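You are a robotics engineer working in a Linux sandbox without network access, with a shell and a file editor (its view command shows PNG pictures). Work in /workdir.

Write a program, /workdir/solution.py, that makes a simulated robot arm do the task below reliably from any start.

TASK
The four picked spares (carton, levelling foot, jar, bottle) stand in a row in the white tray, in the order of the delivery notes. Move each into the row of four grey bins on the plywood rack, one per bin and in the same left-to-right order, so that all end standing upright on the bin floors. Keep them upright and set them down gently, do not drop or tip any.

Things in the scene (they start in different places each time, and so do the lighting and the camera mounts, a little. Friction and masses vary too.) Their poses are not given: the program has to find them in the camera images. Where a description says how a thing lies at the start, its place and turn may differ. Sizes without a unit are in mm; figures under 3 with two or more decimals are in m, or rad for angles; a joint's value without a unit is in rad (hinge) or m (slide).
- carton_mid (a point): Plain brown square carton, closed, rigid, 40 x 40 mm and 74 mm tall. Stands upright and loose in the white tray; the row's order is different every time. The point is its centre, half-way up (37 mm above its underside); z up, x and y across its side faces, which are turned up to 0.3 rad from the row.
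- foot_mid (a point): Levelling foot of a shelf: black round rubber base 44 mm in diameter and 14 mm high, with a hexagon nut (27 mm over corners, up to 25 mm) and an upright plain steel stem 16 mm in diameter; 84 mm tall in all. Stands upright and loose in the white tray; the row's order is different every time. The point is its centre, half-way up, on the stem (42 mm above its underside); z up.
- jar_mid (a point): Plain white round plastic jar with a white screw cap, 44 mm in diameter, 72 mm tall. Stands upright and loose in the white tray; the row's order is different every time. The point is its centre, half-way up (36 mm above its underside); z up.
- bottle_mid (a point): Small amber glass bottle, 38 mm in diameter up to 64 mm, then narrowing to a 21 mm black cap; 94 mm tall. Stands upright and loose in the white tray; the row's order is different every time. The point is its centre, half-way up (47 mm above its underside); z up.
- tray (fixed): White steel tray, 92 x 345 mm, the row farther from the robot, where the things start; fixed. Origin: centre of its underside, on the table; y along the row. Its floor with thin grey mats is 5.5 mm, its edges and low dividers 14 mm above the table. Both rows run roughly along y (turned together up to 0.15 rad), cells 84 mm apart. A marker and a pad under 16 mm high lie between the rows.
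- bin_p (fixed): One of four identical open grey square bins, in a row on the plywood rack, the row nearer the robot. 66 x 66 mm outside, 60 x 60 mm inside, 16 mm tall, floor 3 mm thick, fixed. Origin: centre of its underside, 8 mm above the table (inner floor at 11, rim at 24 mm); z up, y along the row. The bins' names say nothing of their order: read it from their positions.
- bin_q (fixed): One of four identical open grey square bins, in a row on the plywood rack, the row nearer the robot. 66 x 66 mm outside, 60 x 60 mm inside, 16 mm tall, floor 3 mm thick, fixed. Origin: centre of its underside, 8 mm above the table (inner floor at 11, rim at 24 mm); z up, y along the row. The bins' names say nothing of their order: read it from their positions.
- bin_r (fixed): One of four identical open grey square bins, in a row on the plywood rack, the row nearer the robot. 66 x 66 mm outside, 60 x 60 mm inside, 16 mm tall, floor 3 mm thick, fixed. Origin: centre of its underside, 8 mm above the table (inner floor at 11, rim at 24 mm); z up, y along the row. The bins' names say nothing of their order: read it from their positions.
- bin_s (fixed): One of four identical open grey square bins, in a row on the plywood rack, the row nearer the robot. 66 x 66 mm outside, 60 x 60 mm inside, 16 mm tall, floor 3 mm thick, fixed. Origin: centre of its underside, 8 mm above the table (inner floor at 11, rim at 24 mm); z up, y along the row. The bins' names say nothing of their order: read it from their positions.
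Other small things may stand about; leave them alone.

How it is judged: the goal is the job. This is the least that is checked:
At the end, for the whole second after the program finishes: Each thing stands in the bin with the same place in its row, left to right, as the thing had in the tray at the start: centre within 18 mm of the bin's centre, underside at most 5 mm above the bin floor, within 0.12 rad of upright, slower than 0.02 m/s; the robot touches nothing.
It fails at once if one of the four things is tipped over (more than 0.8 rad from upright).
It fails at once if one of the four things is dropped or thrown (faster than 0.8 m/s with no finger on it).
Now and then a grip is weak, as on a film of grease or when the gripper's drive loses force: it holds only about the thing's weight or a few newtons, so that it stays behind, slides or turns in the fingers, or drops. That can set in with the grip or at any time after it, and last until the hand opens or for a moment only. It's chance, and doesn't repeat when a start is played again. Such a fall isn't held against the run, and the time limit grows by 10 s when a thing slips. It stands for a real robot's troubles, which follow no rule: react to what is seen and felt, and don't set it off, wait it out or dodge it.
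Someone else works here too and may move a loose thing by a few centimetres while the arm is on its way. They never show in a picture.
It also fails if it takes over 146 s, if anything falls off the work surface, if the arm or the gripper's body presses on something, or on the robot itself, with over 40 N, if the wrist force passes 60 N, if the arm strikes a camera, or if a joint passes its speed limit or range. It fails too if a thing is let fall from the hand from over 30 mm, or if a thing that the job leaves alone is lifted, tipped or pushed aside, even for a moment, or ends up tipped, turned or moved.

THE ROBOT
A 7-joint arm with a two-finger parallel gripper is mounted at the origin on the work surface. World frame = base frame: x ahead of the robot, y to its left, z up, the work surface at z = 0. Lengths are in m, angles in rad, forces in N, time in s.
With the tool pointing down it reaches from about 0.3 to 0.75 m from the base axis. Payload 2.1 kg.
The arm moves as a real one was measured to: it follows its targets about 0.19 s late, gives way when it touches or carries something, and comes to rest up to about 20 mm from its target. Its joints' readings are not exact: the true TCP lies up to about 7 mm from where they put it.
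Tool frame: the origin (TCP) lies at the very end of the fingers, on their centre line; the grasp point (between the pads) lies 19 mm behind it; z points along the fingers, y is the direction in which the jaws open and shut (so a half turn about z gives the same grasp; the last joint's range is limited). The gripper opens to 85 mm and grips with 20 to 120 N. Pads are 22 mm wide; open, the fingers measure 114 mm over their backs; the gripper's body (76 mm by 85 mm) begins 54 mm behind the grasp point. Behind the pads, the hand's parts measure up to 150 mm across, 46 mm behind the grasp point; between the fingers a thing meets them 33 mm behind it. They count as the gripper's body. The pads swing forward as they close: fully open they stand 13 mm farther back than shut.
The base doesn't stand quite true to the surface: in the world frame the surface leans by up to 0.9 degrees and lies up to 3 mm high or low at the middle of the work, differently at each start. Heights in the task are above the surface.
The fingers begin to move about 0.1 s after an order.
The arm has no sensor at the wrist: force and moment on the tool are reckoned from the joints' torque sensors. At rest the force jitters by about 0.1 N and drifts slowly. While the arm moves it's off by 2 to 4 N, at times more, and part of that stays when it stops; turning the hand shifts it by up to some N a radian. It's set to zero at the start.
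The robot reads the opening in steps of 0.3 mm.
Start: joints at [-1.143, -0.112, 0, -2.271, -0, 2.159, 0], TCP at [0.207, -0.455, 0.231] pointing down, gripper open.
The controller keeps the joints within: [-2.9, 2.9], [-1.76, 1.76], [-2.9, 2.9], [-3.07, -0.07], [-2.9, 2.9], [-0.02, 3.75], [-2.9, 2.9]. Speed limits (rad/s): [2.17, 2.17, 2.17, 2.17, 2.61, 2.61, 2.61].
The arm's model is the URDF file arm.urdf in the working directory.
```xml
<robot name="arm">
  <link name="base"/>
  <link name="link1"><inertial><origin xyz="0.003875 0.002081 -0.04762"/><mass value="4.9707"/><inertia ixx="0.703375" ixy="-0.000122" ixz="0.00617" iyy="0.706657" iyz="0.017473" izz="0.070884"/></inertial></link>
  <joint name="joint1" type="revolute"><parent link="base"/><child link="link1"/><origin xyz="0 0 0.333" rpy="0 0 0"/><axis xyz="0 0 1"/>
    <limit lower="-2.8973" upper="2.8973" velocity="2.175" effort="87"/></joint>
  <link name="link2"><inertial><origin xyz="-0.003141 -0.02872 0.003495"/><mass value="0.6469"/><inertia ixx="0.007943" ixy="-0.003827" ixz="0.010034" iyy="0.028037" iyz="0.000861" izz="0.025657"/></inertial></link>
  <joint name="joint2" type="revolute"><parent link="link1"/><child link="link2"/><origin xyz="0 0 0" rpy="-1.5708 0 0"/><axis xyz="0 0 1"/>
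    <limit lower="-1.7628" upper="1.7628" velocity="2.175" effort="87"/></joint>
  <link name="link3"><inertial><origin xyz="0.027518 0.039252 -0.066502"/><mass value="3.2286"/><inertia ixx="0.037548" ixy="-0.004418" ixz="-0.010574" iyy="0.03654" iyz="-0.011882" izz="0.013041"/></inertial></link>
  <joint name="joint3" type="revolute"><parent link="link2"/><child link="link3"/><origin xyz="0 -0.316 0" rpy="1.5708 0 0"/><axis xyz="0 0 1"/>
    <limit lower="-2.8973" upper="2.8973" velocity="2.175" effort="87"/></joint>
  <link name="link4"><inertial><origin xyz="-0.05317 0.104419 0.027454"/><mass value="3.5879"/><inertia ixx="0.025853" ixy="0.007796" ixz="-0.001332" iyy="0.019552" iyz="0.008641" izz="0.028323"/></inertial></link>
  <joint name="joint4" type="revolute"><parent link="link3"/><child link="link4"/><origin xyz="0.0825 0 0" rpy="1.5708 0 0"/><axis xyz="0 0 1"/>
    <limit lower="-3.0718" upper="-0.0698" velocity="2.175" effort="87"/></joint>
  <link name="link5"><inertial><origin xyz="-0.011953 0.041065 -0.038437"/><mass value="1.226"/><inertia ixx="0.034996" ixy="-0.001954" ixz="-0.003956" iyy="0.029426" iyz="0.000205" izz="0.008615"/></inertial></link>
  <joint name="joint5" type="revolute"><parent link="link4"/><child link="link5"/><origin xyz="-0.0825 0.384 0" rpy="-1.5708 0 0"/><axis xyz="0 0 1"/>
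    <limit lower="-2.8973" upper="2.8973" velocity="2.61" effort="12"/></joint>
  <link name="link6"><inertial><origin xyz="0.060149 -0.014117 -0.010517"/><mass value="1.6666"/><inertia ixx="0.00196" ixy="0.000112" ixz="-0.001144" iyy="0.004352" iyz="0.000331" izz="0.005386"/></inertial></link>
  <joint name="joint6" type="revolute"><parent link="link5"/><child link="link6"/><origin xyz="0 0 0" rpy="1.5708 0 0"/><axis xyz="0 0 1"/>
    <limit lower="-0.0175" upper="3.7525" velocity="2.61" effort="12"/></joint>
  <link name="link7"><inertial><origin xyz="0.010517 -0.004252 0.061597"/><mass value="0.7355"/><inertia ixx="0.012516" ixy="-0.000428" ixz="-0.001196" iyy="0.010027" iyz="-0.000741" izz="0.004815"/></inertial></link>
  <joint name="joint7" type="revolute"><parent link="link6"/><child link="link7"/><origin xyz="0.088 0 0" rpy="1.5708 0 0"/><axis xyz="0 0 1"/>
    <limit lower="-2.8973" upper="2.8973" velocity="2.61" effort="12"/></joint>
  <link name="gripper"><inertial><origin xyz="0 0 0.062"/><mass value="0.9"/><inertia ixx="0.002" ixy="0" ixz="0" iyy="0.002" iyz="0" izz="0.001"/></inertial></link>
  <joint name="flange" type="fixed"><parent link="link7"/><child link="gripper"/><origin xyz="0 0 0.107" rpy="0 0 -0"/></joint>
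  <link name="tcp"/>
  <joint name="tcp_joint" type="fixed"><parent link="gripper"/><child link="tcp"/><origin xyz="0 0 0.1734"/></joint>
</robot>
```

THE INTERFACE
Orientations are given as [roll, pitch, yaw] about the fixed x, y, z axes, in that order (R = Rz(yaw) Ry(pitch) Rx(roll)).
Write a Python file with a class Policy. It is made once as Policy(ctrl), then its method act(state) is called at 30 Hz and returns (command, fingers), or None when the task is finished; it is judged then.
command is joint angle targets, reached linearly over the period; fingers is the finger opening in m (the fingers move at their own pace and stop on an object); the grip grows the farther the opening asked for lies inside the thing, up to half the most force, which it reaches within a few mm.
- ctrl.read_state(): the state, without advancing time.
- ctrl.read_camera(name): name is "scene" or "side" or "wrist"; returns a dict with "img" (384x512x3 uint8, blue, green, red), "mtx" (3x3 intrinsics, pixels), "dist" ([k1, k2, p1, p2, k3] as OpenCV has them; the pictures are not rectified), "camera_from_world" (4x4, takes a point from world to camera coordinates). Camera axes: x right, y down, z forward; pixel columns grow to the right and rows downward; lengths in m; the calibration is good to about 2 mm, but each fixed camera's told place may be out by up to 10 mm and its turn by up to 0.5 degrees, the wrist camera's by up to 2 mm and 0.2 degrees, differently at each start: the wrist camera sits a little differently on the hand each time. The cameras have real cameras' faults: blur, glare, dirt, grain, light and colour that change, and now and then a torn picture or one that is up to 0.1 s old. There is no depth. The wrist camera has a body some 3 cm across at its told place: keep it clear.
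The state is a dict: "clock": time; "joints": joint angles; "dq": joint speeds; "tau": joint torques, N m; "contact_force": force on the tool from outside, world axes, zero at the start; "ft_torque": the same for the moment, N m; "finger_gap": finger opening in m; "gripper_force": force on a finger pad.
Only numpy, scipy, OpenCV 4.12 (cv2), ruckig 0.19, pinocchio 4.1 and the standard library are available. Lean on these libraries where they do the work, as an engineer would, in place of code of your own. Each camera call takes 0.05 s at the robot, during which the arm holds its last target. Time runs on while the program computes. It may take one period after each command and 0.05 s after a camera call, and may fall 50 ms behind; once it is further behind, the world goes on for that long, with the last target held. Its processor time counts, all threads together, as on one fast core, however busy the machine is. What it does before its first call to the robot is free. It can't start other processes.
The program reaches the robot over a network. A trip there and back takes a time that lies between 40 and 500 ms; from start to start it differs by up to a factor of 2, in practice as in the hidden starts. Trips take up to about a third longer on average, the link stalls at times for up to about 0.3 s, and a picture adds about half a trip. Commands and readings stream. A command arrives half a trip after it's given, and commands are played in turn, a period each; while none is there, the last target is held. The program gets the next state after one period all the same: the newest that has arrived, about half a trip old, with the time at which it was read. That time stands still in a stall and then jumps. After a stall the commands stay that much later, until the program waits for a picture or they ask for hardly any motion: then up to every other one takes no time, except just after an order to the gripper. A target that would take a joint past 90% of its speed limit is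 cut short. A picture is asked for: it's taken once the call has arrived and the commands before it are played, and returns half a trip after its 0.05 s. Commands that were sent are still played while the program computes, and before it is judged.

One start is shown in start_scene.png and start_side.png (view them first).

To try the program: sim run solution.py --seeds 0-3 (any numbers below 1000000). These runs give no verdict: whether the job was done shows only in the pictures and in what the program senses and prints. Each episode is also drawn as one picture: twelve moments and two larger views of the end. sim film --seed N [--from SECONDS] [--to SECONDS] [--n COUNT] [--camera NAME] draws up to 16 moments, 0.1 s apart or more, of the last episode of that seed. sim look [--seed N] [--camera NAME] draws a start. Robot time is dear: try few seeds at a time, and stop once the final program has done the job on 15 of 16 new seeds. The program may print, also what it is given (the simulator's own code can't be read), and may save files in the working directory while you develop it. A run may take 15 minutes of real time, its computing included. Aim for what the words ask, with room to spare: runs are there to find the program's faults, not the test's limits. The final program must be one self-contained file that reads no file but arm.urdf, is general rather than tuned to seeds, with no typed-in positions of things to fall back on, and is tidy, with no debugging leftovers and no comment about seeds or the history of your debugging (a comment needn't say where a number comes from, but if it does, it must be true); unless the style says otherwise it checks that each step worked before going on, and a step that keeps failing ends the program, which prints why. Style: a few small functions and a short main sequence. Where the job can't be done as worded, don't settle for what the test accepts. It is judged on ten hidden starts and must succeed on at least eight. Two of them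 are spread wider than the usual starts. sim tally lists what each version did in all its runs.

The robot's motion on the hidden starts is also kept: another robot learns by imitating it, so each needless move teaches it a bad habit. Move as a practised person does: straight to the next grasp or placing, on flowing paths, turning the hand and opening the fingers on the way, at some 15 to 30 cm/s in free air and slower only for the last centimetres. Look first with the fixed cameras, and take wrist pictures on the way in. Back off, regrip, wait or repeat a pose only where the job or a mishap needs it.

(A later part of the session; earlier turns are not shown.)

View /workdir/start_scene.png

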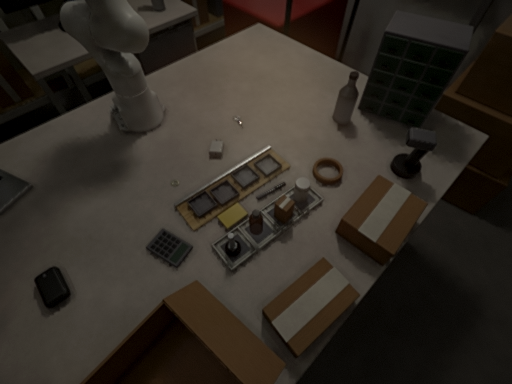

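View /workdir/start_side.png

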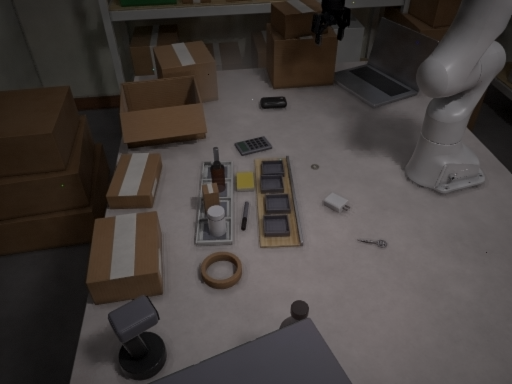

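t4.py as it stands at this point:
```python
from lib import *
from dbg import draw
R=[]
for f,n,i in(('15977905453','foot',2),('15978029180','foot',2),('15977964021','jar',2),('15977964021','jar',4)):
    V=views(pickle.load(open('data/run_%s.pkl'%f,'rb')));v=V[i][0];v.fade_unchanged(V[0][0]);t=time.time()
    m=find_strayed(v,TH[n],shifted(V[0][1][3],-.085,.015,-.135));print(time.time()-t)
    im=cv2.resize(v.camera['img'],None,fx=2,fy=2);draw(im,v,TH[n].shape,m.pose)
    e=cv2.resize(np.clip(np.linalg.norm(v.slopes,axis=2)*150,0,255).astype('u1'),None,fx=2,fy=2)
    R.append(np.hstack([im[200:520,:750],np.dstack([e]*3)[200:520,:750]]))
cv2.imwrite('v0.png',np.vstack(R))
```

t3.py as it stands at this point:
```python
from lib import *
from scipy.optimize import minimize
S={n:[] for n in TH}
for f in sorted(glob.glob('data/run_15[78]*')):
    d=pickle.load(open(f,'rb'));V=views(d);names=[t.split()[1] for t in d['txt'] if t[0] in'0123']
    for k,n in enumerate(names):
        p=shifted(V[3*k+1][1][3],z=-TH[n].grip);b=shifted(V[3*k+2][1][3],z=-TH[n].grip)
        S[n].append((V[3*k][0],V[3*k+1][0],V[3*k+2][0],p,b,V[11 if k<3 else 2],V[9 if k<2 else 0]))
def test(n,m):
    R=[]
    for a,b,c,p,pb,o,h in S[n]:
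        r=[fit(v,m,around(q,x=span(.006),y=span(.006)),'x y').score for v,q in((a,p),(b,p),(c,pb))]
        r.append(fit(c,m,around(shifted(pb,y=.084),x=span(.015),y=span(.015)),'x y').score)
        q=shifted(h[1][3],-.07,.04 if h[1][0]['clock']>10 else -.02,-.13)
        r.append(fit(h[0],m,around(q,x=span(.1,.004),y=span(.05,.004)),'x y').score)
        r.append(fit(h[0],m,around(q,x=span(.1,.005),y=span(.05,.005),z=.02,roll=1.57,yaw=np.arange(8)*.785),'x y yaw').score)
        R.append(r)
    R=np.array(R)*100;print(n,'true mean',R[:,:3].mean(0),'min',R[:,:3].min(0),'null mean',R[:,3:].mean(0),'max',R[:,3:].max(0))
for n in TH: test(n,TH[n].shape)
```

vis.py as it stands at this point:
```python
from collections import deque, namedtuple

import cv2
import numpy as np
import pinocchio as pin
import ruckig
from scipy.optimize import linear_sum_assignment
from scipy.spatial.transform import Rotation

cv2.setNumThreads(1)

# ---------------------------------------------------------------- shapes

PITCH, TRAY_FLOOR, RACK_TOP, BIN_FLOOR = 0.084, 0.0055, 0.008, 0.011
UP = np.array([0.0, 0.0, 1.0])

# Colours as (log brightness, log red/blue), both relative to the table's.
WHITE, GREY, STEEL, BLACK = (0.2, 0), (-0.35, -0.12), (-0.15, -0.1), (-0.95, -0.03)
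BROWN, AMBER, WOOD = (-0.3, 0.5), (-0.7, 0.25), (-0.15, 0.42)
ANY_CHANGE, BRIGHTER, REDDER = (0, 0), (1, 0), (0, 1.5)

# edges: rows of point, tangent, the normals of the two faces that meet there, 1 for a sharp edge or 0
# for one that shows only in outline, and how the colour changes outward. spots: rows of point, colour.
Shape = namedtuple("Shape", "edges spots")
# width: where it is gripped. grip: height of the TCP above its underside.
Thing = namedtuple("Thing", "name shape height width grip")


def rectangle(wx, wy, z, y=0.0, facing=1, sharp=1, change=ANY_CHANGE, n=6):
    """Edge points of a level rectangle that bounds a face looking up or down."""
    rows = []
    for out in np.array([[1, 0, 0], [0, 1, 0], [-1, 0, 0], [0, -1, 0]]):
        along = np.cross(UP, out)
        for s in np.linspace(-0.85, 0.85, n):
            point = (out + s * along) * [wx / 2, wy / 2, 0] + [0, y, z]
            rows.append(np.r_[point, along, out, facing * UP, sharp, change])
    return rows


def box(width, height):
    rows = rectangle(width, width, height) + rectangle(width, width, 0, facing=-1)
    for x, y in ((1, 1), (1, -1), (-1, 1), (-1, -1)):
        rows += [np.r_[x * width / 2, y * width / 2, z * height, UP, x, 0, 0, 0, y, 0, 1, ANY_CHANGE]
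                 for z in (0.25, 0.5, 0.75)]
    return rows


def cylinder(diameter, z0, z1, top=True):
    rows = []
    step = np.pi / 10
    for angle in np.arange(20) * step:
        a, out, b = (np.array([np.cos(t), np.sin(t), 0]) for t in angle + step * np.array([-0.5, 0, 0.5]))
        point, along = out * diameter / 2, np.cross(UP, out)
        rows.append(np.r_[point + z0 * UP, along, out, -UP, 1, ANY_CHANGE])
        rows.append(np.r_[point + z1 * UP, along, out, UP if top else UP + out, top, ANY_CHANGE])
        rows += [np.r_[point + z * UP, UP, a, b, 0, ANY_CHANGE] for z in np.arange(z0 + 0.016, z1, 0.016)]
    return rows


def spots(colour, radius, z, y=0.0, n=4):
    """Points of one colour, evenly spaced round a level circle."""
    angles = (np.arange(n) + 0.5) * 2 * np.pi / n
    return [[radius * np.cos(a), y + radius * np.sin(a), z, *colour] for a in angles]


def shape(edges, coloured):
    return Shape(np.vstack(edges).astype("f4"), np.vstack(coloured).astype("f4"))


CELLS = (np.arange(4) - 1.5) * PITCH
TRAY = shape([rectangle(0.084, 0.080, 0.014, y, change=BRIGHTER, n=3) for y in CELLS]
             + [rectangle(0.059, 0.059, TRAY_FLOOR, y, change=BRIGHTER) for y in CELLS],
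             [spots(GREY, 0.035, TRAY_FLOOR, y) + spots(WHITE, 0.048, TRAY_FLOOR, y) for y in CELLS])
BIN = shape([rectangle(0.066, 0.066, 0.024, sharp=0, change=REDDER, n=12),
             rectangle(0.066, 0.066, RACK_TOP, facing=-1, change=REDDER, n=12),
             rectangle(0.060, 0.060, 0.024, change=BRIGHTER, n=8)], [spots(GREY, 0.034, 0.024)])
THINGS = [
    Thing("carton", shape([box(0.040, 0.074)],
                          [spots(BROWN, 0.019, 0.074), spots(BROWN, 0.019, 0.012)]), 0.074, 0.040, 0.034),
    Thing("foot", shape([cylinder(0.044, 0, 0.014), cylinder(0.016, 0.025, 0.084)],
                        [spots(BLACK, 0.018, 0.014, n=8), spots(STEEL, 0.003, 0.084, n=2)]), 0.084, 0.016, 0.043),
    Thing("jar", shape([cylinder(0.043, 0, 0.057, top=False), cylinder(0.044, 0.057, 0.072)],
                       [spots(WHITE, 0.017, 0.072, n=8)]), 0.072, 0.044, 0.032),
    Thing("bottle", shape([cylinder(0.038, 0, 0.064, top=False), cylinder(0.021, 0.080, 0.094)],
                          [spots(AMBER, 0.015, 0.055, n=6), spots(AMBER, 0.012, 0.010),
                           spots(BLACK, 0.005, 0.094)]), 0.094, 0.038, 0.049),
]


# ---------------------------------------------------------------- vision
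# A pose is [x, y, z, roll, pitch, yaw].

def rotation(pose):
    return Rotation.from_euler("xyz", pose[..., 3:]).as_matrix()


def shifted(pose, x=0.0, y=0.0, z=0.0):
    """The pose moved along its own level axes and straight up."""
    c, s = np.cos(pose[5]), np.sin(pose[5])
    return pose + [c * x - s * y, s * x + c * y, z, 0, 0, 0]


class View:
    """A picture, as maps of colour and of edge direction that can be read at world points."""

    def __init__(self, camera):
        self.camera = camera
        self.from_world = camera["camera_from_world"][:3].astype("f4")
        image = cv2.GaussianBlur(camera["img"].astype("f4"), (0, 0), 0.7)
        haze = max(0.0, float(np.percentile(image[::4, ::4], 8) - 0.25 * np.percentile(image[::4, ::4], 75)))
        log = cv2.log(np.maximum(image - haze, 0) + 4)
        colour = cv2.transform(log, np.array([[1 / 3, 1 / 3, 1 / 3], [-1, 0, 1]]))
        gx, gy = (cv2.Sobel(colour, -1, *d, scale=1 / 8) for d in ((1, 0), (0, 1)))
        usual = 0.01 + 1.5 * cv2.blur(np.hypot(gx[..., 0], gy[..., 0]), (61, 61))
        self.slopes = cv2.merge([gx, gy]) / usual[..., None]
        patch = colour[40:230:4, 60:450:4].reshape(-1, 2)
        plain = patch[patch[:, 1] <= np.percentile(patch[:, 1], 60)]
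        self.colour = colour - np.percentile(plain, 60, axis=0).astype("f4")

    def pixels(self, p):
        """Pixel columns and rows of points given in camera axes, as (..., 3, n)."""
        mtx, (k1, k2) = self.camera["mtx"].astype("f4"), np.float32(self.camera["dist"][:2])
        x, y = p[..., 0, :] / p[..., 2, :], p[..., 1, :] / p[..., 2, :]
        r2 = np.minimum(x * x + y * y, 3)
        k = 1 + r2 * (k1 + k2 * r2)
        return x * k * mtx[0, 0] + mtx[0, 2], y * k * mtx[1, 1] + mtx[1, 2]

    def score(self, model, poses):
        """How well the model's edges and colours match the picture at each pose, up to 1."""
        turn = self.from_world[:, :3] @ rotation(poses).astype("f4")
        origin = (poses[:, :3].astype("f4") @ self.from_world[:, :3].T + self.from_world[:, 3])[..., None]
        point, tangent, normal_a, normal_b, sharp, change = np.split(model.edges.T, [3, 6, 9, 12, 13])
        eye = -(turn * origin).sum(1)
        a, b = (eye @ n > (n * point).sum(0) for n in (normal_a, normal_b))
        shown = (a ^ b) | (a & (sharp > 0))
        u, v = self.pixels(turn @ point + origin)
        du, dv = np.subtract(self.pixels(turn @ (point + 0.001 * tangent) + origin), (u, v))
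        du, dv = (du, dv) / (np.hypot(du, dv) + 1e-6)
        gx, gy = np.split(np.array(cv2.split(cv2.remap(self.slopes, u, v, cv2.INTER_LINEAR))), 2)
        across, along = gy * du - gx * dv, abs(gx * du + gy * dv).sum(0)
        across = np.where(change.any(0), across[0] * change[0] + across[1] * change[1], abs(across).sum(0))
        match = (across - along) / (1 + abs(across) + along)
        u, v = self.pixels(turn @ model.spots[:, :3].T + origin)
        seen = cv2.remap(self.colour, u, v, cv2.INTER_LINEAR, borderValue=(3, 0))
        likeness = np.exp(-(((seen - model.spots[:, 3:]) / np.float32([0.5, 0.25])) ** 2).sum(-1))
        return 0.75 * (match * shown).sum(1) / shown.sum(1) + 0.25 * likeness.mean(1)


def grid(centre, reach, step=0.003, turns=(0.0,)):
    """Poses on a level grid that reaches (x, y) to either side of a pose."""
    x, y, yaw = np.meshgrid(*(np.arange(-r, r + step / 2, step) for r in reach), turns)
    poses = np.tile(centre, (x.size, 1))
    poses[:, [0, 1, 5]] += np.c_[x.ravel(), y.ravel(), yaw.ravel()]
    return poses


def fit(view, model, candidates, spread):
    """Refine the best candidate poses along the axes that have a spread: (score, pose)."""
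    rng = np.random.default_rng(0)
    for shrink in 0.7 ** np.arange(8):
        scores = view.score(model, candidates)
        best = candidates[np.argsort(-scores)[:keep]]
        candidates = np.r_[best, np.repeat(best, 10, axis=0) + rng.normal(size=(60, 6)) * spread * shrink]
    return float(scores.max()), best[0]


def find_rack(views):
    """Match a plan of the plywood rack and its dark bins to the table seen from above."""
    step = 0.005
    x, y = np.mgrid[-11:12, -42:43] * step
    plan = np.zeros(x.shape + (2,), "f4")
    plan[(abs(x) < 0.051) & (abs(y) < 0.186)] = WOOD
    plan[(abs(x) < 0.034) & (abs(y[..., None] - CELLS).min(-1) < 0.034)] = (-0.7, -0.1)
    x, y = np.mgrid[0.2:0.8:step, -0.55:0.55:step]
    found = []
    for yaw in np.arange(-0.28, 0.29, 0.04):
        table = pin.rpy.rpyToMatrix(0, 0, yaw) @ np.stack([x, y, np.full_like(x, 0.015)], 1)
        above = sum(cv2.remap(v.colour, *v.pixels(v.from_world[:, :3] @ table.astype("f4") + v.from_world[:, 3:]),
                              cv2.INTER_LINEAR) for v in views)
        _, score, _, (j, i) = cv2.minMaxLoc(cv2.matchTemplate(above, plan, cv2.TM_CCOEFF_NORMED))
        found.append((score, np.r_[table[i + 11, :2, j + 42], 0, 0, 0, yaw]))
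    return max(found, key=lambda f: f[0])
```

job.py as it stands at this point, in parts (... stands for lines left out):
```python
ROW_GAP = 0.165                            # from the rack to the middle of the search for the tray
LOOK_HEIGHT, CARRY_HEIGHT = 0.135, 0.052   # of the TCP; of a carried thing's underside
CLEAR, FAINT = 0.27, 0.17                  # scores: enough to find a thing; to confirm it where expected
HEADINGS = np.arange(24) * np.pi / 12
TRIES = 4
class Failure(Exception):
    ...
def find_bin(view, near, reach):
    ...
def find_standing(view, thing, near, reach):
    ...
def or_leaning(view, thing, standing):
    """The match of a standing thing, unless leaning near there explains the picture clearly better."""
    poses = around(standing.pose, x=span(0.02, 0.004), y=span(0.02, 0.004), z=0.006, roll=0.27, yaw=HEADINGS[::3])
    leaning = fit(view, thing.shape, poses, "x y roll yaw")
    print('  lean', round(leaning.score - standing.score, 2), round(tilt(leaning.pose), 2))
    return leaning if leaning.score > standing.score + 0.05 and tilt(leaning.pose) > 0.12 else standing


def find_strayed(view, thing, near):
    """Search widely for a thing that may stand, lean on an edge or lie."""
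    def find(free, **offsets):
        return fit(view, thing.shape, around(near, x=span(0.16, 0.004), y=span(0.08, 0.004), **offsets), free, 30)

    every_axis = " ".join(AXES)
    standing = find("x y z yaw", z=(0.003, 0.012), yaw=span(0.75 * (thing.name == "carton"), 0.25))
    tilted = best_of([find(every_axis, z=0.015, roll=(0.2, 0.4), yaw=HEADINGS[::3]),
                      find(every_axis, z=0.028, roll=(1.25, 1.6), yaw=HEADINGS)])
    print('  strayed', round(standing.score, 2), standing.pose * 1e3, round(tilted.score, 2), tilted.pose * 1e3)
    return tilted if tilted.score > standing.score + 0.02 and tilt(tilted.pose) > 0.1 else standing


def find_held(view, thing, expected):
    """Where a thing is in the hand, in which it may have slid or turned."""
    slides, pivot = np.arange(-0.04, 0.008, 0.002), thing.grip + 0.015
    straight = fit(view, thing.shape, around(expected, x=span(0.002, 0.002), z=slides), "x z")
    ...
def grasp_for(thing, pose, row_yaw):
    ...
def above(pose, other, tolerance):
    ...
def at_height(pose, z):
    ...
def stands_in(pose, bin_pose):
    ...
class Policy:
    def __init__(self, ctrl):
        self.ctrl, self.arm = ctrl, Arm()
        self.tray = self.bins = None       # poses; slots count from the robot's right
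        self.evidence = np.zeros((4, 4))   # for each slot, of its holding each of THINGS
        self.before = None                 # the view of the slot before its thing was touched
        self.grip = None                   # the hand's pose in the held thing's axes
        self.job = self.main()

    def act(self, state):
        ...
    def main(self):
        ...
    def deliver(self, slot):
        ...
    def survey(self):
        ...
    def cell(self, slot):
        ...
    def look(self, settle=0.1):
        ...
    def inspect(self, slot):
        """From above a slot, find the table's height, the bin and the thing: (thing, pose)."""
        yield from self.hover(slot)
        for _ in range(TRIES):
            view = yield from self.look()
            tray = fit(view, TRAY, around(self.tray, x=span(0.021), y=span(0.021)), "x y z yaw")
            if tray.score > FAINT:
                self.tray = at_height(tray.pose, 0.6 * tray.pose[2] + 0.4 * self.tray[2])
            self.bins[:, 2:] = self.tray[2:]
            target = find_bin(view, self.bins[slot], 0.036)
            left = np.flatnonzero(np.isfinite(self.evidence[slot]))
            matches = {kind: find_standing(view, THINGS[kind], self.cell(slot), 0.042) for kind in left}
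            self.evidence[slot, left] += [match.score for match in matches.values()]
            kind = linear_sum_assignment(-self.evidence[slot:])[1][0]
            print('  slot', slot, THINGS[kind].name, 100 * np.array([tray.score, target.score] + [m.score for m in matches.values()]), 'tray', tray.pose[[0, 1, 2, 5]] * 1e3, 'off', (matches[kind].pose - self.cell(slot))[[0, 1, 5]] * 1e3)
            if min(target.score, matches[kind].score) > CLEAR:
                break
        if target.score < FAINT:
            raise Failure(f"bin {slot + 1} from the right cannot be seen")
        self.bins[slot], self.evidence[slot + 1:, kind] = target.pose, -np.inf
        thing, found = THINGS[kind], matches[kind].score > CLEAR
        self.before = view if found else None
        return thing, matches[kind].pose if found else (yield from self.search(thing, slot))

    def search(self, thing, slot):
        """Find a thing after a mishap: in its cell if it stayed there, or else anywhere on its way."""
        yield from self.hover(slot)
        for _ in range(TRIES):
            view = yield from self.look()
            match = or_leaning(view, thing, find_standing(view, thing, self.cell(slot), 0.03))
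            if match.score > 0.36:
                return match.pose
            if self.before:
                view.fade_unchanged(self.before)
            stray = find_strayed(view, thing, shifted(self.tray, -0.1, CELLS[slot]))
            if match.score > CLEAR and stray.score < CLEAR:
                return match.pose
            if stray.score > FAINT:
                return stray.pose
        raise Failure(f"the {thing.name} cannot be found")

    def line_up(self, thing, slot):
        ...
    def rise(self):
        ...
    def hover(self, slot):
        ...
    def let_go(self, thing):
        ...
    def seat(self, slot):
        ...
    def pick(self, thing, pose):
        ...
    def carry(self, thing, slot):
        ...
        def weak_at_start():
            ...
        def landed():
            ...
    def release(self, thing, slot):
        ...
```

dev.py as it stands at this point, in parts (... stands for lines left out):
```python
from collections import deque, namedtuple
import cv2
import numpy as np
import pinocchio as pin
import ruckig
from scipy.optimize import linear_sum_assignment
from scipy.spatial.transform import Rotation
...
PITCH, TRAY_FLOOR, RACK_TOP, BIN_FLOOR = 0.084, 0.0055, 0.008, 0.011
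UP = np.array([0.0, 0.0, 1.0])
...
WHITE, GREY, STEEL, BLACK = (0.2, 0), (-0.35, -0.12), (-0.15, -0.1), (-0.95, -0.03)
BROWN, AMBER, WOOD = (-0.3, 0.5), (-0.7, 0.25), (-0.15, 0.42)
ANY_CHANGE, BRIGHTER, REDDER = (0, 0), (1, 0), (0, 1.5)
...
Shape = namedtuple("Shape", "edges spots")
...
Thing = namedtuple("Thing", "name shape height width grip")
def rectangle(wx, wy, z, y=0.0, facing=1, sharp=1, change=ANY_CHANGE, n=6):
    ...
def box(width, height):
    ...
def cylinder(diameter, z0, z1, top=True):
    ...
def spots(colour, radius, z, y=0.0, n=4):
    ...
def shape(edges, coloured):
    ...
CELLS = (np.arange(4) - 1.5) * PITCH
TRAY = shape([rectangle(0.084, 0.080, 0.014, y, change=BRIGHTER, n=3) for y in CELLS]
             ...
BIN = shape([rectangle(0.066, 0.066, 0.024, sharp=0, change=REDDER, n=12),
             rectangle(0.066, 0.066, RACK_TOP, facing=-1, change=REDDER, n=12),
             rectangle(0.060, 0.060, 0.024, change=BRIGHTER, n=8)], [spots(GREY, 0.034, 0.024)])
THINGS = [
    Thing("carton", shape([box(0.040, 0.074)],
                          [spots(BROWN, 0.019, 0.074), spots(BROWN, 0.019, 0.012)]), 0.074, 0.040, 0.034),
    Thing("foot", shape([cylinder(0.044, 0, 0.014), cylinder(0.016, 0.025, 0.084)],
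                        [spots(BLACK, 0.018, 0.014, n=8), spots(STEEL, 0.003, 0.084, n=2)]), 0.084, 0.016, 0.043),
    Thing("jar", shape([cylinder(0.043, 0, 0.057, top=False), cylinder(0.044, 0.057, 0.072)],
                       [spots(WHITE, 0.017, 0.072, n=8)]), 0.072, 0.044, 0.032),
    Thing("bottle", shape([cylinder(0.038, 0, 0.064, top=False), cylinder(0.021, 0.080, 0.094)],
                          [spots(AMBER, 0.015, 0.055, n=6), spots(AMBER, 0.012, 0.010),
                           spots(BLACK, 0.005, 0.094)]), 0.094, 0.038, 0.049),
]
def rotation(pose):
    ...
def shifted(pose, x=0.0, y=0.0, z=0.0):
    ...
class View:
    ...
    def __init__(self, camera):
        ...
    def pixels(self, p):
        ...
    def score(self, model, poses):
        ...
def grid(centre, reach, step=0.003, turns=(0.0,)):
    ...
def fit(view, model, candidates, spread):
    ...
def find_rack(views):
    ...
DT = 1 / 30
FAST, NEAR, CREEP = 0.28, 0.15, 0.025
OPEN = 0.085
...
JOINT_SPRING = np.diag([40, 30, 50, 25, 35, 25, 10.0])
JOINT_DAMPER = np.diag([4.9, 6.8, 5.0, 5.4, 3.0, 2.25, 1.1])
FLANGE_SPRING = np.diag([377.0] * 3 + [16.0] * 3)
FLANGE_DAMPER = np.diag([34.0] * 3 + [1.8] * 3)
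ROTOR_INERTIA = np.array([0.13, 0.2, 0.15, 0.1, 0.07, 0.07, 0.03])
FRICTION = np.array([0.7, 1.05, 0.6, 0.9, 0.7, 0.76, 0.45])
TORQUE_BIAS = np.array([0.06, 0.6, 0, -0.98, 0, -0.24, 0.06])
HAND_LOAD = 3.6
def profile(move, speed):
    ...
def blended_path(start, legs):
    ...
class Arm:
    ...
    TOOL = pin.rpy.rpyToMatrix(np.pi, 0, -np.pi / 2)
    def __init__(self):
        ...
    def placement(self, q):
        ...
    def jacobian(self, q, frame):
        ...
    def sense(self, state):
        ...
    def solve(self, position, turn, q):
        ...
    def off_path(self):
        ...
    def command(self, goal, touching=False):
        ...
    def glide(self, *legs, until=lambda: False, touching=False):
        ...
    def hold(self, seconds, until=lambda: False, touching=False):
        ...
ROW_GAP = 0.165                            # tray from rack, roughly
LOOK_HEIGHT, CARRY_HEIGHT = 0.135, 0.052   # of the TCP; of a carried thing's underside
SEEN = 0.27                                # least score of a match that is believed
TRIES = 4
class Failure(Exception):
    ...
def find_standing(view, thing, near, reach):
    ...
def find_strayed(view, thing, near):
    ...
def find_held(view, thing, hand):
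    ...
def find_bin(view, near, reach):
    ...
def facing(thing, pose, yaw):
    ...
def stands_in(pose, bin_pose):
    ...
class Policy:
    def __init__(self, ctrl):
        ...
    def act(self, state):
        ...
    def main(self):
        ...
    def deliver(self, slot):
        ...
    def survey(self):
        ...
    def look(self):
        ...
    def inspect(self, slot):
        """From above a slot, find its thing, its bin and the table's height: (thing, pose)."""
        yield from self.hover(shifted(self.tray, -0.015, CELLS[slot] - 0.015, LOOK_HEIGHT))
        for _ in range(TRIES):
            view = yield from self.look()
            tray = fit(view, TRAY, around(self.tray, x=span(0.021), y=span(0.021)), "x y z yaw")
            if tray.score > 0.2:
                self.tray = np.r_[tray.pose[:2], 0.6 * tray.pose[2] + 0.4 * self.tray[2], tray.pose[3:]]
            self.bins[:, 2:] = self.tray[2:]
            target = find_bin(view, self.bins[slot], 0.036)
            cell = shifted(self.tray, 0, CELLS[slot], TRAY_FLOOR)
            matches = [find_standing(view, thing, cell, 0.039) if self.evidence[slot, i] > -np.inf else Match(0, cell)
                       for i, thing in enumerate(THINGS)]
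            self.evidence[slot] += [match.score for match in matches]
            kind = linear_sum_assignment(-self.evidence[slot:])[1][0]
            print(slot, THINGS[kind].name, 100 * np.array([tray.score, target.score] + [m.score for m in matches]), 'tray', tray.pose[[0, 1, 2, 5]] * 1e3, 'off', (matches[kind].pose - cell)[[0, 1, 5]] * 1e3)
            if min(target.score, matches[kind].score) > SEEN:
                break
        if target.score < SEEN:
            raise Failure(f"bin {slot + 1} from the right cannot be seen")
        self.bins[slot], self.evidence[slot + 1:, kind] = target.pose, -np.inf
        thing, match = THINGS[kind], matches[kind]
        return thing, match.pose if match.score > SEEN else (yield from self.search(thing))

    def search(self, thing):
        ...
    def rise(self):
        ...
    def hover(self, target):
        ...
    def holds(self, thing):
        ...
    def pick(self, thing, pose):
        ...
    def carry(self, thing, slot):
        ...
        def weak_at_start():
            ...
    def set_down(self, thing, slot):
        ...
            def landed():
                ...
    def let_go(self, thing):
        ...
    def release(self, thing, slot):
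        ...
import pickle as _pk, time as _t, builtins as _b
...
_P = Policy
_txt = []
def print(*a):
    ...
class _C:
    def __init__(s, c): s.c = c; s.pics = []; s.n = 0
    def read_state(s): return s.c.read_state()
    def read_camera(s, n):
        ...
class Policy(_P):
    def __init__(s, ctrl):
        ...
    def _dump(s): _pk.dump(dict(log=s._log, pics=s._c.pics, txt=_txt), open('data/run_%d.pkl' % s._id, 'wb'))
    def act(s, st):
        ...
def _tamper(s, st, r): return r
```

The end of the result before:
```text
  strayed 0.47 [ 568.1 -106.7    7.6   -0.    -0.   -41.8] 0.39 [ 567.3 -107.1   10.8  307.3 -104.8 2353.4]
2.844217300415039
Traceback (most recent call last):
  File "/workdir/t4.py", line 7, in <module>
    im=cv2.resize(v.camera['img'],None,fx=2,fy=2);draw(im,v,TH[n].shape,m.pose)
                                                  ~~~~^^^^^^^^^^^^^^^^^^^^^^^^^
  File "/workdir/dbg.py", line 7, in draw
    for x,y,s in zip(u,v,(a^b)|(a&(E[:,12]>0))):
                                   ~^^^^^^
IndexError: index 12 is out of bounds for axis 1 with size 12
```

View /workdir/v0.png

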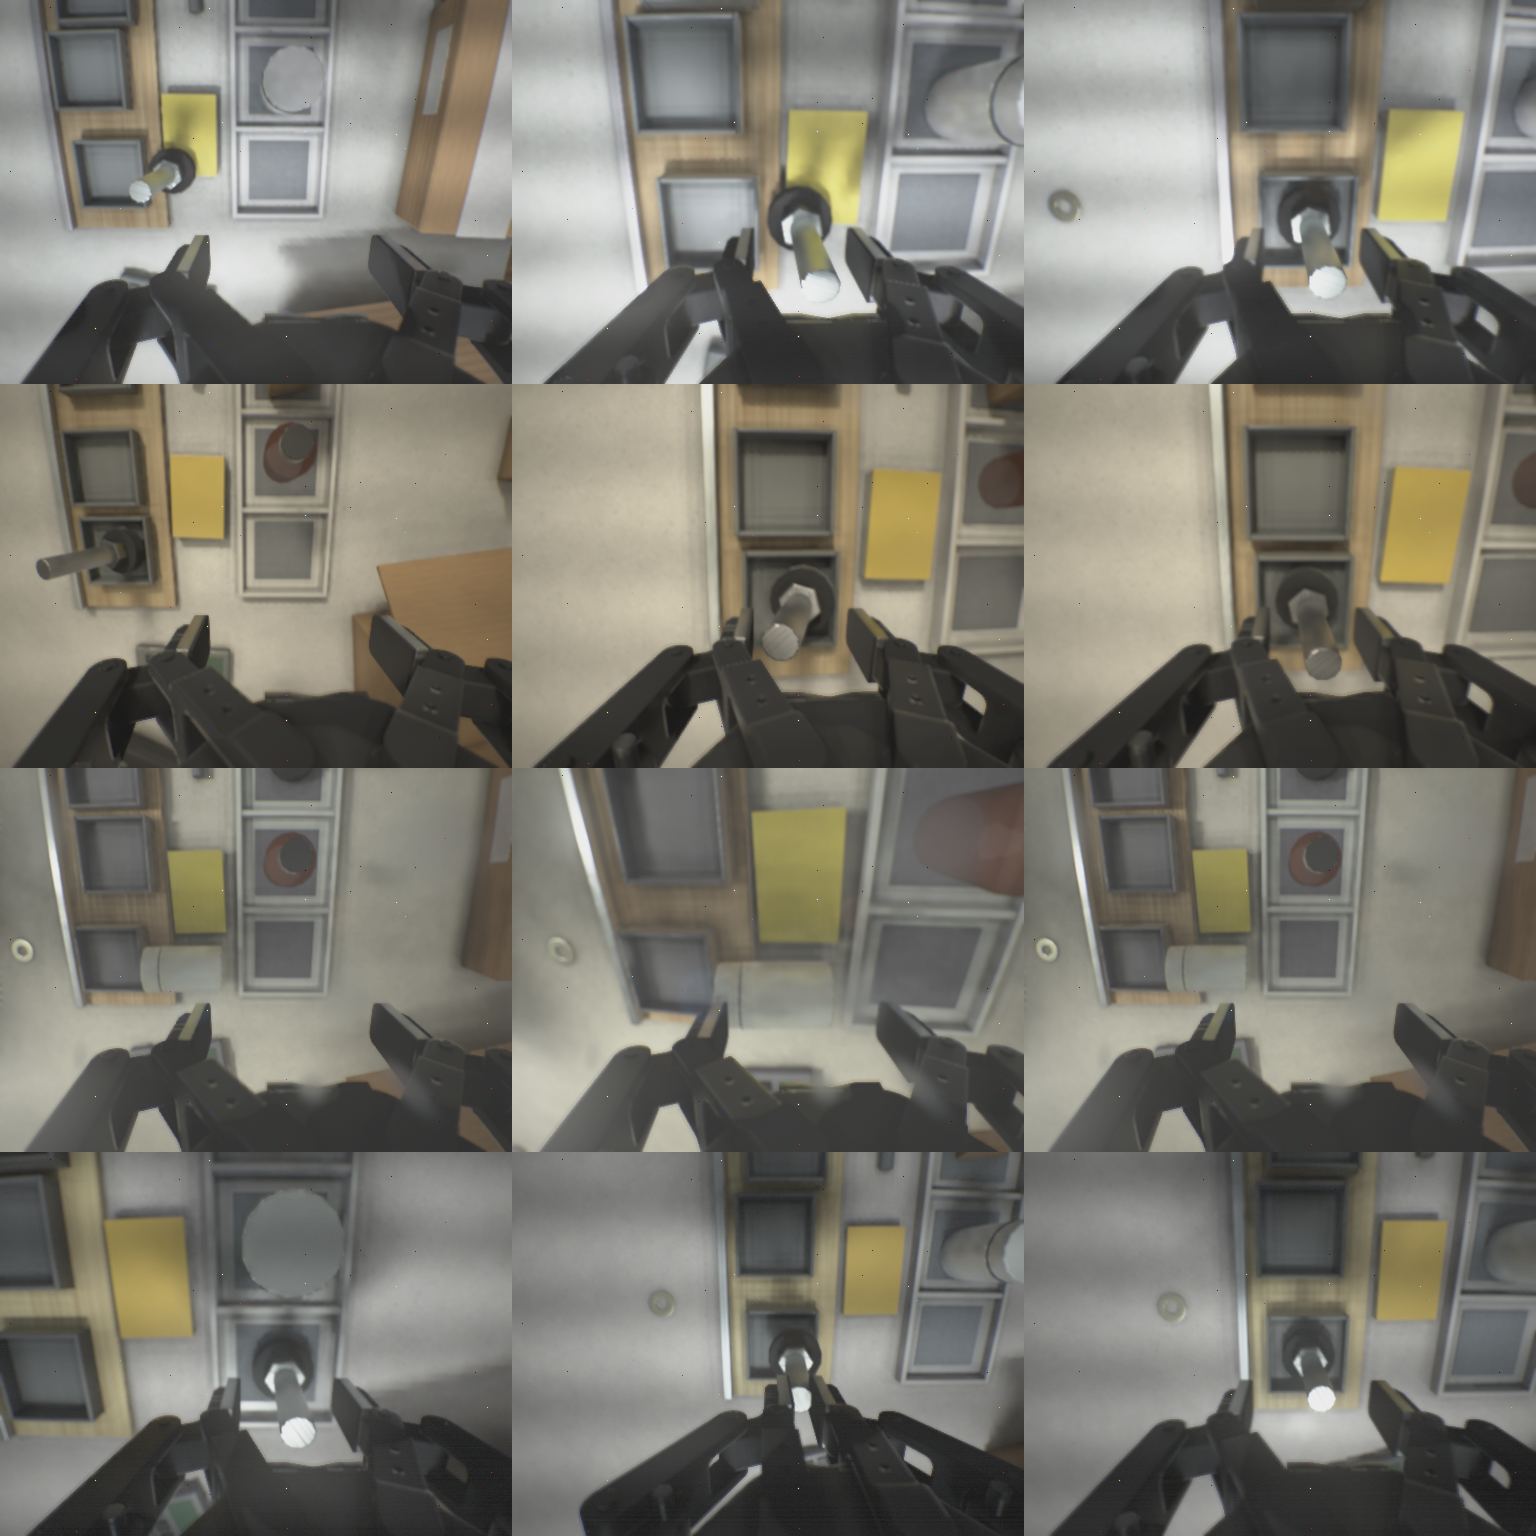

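```bash
cd /workdir; sed -i 's/E\[:,6:9\]/E[:,3:6]/; s/E\[:,9:12\]/E[:,6:9]/; s/E\[:,12\]/E[:,9]/' dbg.py; python3 t4.py
```

View /workdir/v0.png

```text
  strayed 0.47 [ 568.1 -106.7    7.6   -0.    -0.   -41.8] 0.39 [ 567.3 -107.1   10.8  307.3 -104.8 2353.4]
2.4973416328430176
  strayed 0.25 [ 403.7 -216.1   14.4    0.    -0.    43.4] 0.39 [ 421.8 -218.5   12.4  309.5   34.7 4560. ]
2.976799488067627
  strayed 0.25 [ 522.5 -118.     0.8    0.    -0.   193.6] 0.39 [ 616.9  -85.3   24.8 1290.7  -71.2 -129.7]
2.8304028511047363
  strayed 0.25 [ 522.7 -117.5    2.5    0.    -0.   182.7] 0.39 [ 617.1  -85.8   24.1 1272.3  -90.4 -133.1]
2.84945011138916
```

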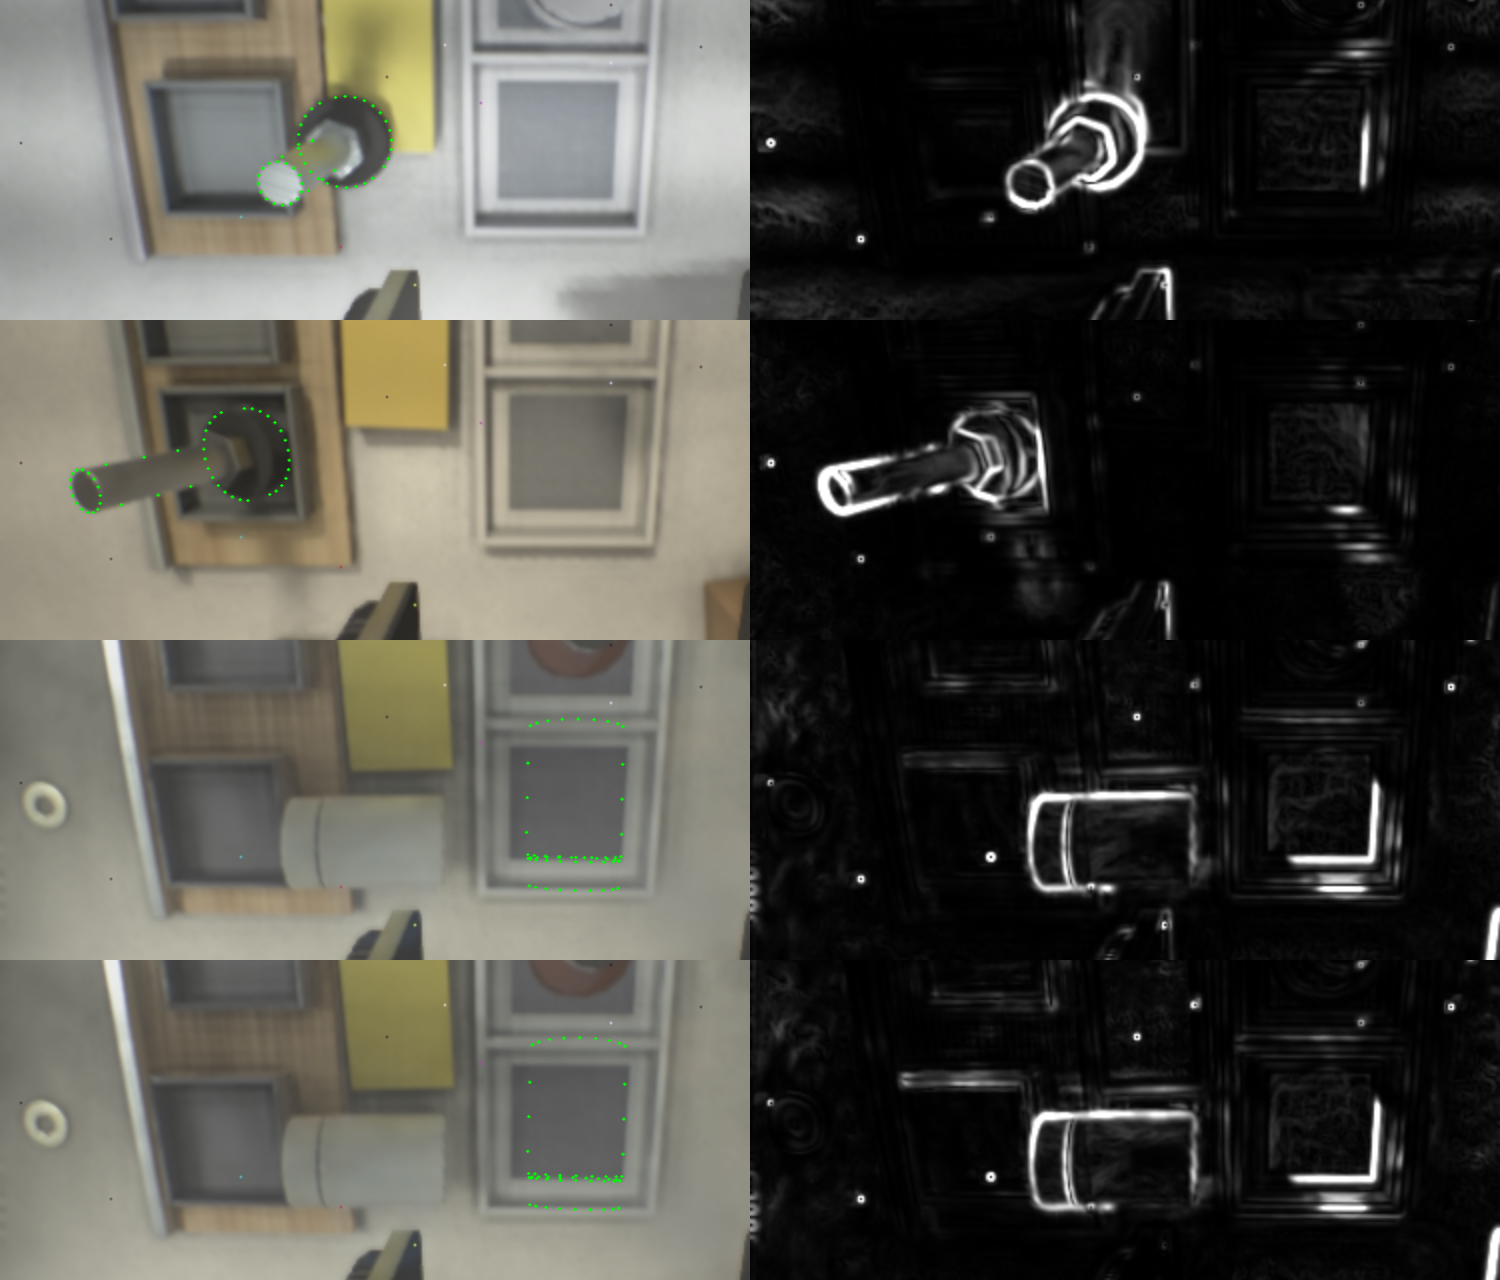

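```bash
cd /workdir; python3 - <<'E'
def sub(a,b):
    global s
    assert a in s,a
    s=s.replace(a,b)
s=open('vis.py').read()
a=s.index("def cylinder");b=s.index("def spots")
s=s[:a]+'''def cylinder(diameter, z0, z1, sharp_top=1, change=ANY_CHANGE, hidden=None, n=20):
    """Edge points of an upright cylinder, without the ring at the height `hidden`."""
    rows = []
    for i in range(n):
        a, out, b = (np.array([np.cos(t), np.sin(t), 0]) for t in np.array([i - 0.5, i, i + 0.5]) * 2 * np.pi / n)
        point = out * diameter / 2
        rows += [np.r_[point + z0 * UP, out, -UP, 1, change], np.r_[point + z1 * UP, out, UP, sharp_top, change]]
        rows += [np.r_[point + z * UP, a, b, 0, change] for z in np.arange(z0 + 0.006, z1, 0.009)]
    return [row for row in rows if row[2] != hidden]


'''+s[b:]
sub("\n         [row for row in cylinder(0.016, 0.025, 0.084, n=16) if row[2] > 0.025]]"," cylinder(0.016, 0.025, 0.084, hidden=0.025, n=12)]")
sub("n=28","n=24");sub("0.078, 0.094)","0.078, 0.094, n=14)")
sub("cylinder(0.044, 0, 0.058, 0)","cylinder(0.044, 0, 0.058, hidden=0.058)")
sub("        tangent = np.cross(normal_b, normal_a, axis=0)\n","        tangent = np.cross(normal_b, normal_a, axis=0)\n        tangent /= np.linalg.norm(tangent, axis=0)\n")
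sub("        du, dv = du - u, dv - v\n","        du, dv = du - u, dv - v\n        length = np.sqrt(du * du + dv * dv + 1e-9)\n")
sub("(np.sqrt(du * du + dv * dv + 1e-9) + abs","(length + abs")
sub("((match * shown).sum(1) / shown.sum(1) + 0.15)","(np.average(match, 1, shown * length) + 0.15)")
sub("ANY_CHANGE, BRIGHTER, DARKER, REDDER = (0, 0), (1, 0), (-1, 0), (0, 1.5)","ANY_CHANGE, BRIGHTER, REDDER = (0, 0), (1, 0), (0, 1.5)")
open('vis.py','w').write(s)
E
export OMP_NUM_THREADS=1; python3 t3.py > t3.txt & python3 t4.py; wait; cat t3.txt
```

```text
  strayed 0.47 [ 567.8 -106.9    6.9   -0.    -0.   -41. ] 0.45 [ 569.9 -106.7   12.1  -16.    -9.4 5428.9]
2.6013081073760986
  strayed 0.27 [ 404.  -216.3   14.4    0.    -0.    35. ] 0.38 [ 423.4 -218.7    9.6  378.9  -66.1 4872.1]
3.3806419372558594
  strayed 0.26 [ 534.2 -118.     0.4    0.    -0.  -499.2] 0.44 [ 546.4 -131.2   22.7 1309.8   68.1 4496.8]
3.725360631942749
  strayed 0.27 [ 523.7 -116.     4.4    0.    -0.   320.9] 0.45 [ 474.8 -120.3   27.  1664.6  -88.  1388.8]
3.5718345642089844
carton true mean [45.8 41.8 43.1] min [37.4 33.4 34.7] null mean [28.1 24.2 35.3] max [32.3 25.5 44.8]
foot true mean [38.8 36.4 34.9] min [34.  30.9 31.6] null mean [10.9 15.1 25.9] max [13.3 22.7 32.8]
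jar true mean [52.9 42.7 45. ] min [44.9 36.1 30.5] null mean [26.8 29.  48.4] max [33.3 32.  52.2]
bottle true mean [45.6 43.9 41.6] min [36.  32.7 35.1] null mean [15.  19.2 27.3] max [18.  21.4 29.7]
```

```bash
cd /workdir; python3 - <<'E'
def sub(a,b):
    global s
    assert a in s,a
    s=s.replace(a,b)
s=open('job.py').read()
a=s.index("def find_strayed");b=s.index("    print('  strayed'")
s=s[:a]+'''def find_strayed(view, thing, near):
    """Search widely for a thing that may stand, lean on an edge or lie."""
    def find(free, **offsets):
        return fit(view, thing.shape, around(near, x=span(0.16, 0.004), y=span(0.072, 0.004), **offsets), free)

    standing = find("x y z yaw", z=(0.003, 0.012), yaw=span(0.75 * (thing.name == "carton"), 0.25))
    rough = [find("x y z roll yaw", z=z, roll=roll, yaw=yaw)
             for z, roll, yaws in ((0.012, 0.3, HEADINGS[::2]), (0.026, 1.45, HEADINGS)) for yaw in yaws]
    tilted = best_of(fit(view, thing.shape, around(match.pose, z=span(0.006), roll=span(0.3, 0.05)), "x y z roll yaw", 30)
                     for match in sorted(rough, key=lambda match: -match.score)[:5])
    if DBG: print([(round(m.score, 2), round(m.pose[5], 1)) for m in sorted(rough, key=lambda match: -match.score)[:5]])
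'''+s[b:]
a=s.index("            match = or_leaning(view, thing, find_standing(view, thing, self.cell");b=s.index('        raise Failure(f"the {thing.name} cannot be found")')
s=s[:a]+'''            match = find_standing(view, thing, self.cell(slot), 0.03)
            if match.score > max(CLEAR, 0.8 * self.first_score):
                return match.pose
            if self.first_score > CLEAR:
                view.fade_unchanged(self.first_view)
            stray = find_strayed(view, thing, shifted(self.tray, -0.1, CELLS[slot]))
            match = stray if stray.score > CLEAR else best_of([match, stray])
            if match.score > 0.22:
                return match.pose
'''+s[b:]
sub("        self.before = None                 # the view of the slot before its thing was touched\n","        self.first_view = None             # of the slot, before its thing was touched\n        self.first_score = None            # of the thing in that view\n")
sub('''        thing, found = THINGS[kind], matches[kind].score > CLEAR
        self.before = view if found else None
        return thing, matches[kind].pose if found else''','''        thing, match = THINGS[kind], matches[kind]
        self.first_view, self.first_score = view, match.score
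        return thing, match.pose if match.score > CLEAR else''')
sub("TRIES = 4\n","TRIES = 4\nDBG = 1\n")
open('job.py','w').write(s)
E
OMP_NUM_THREADS=1 python3 t4.py | sed 's/np.float64//g'
```

```text
[(0.42, (5.2)), (0.37, (0.0)), (0.35, (2.0)), (0.34, (2.2)), (0.33, (1.7))]
  strayed 0.47 [ 567.1 -107.2    5.3   -0.    -0.   -51.4] 0.47 [ 568.7 -106.6    9.4   -5.2   -0.   -43.4]
1.716865062713623
[(0.38, (4.7)), (0.29, (4.4)), (0.27, (4.9)), (0.26, (4.7)), (0.26, (5.1))]
  strayed 0.26 [ 404.3 -216.2   14.6    0.    -0.    37.1] 0.38 [ 420.8 -219.    10.5  329.2   -0.  4658.3]
1.259312391281128
[(0.45, (4.5)), (0.44, (4.5)), (0.42, (4.6)), (0.4, (1.4)), (0.38, (-0.2))]
  strayed 0.26 [ 533.8 -118.1    3.8    0.    -0.  -175.5] 0.48 [ 543.1 -133.1   14.9 1314.6   -0.  4521.7]
1.661095142364502
[(0.44, (4.6)), (0.43, (1.4)), (0.41, (4.6)), (0.39, (4.6)), (0.36, (4.4))]
  strayed 0.26 [ 525.6 -116.     8.5    0.    -0.  -240.9] 0.48 [ 542.  -132.6   10.6 1311.9   -0.  4537.6]
2.1302335262298584
```

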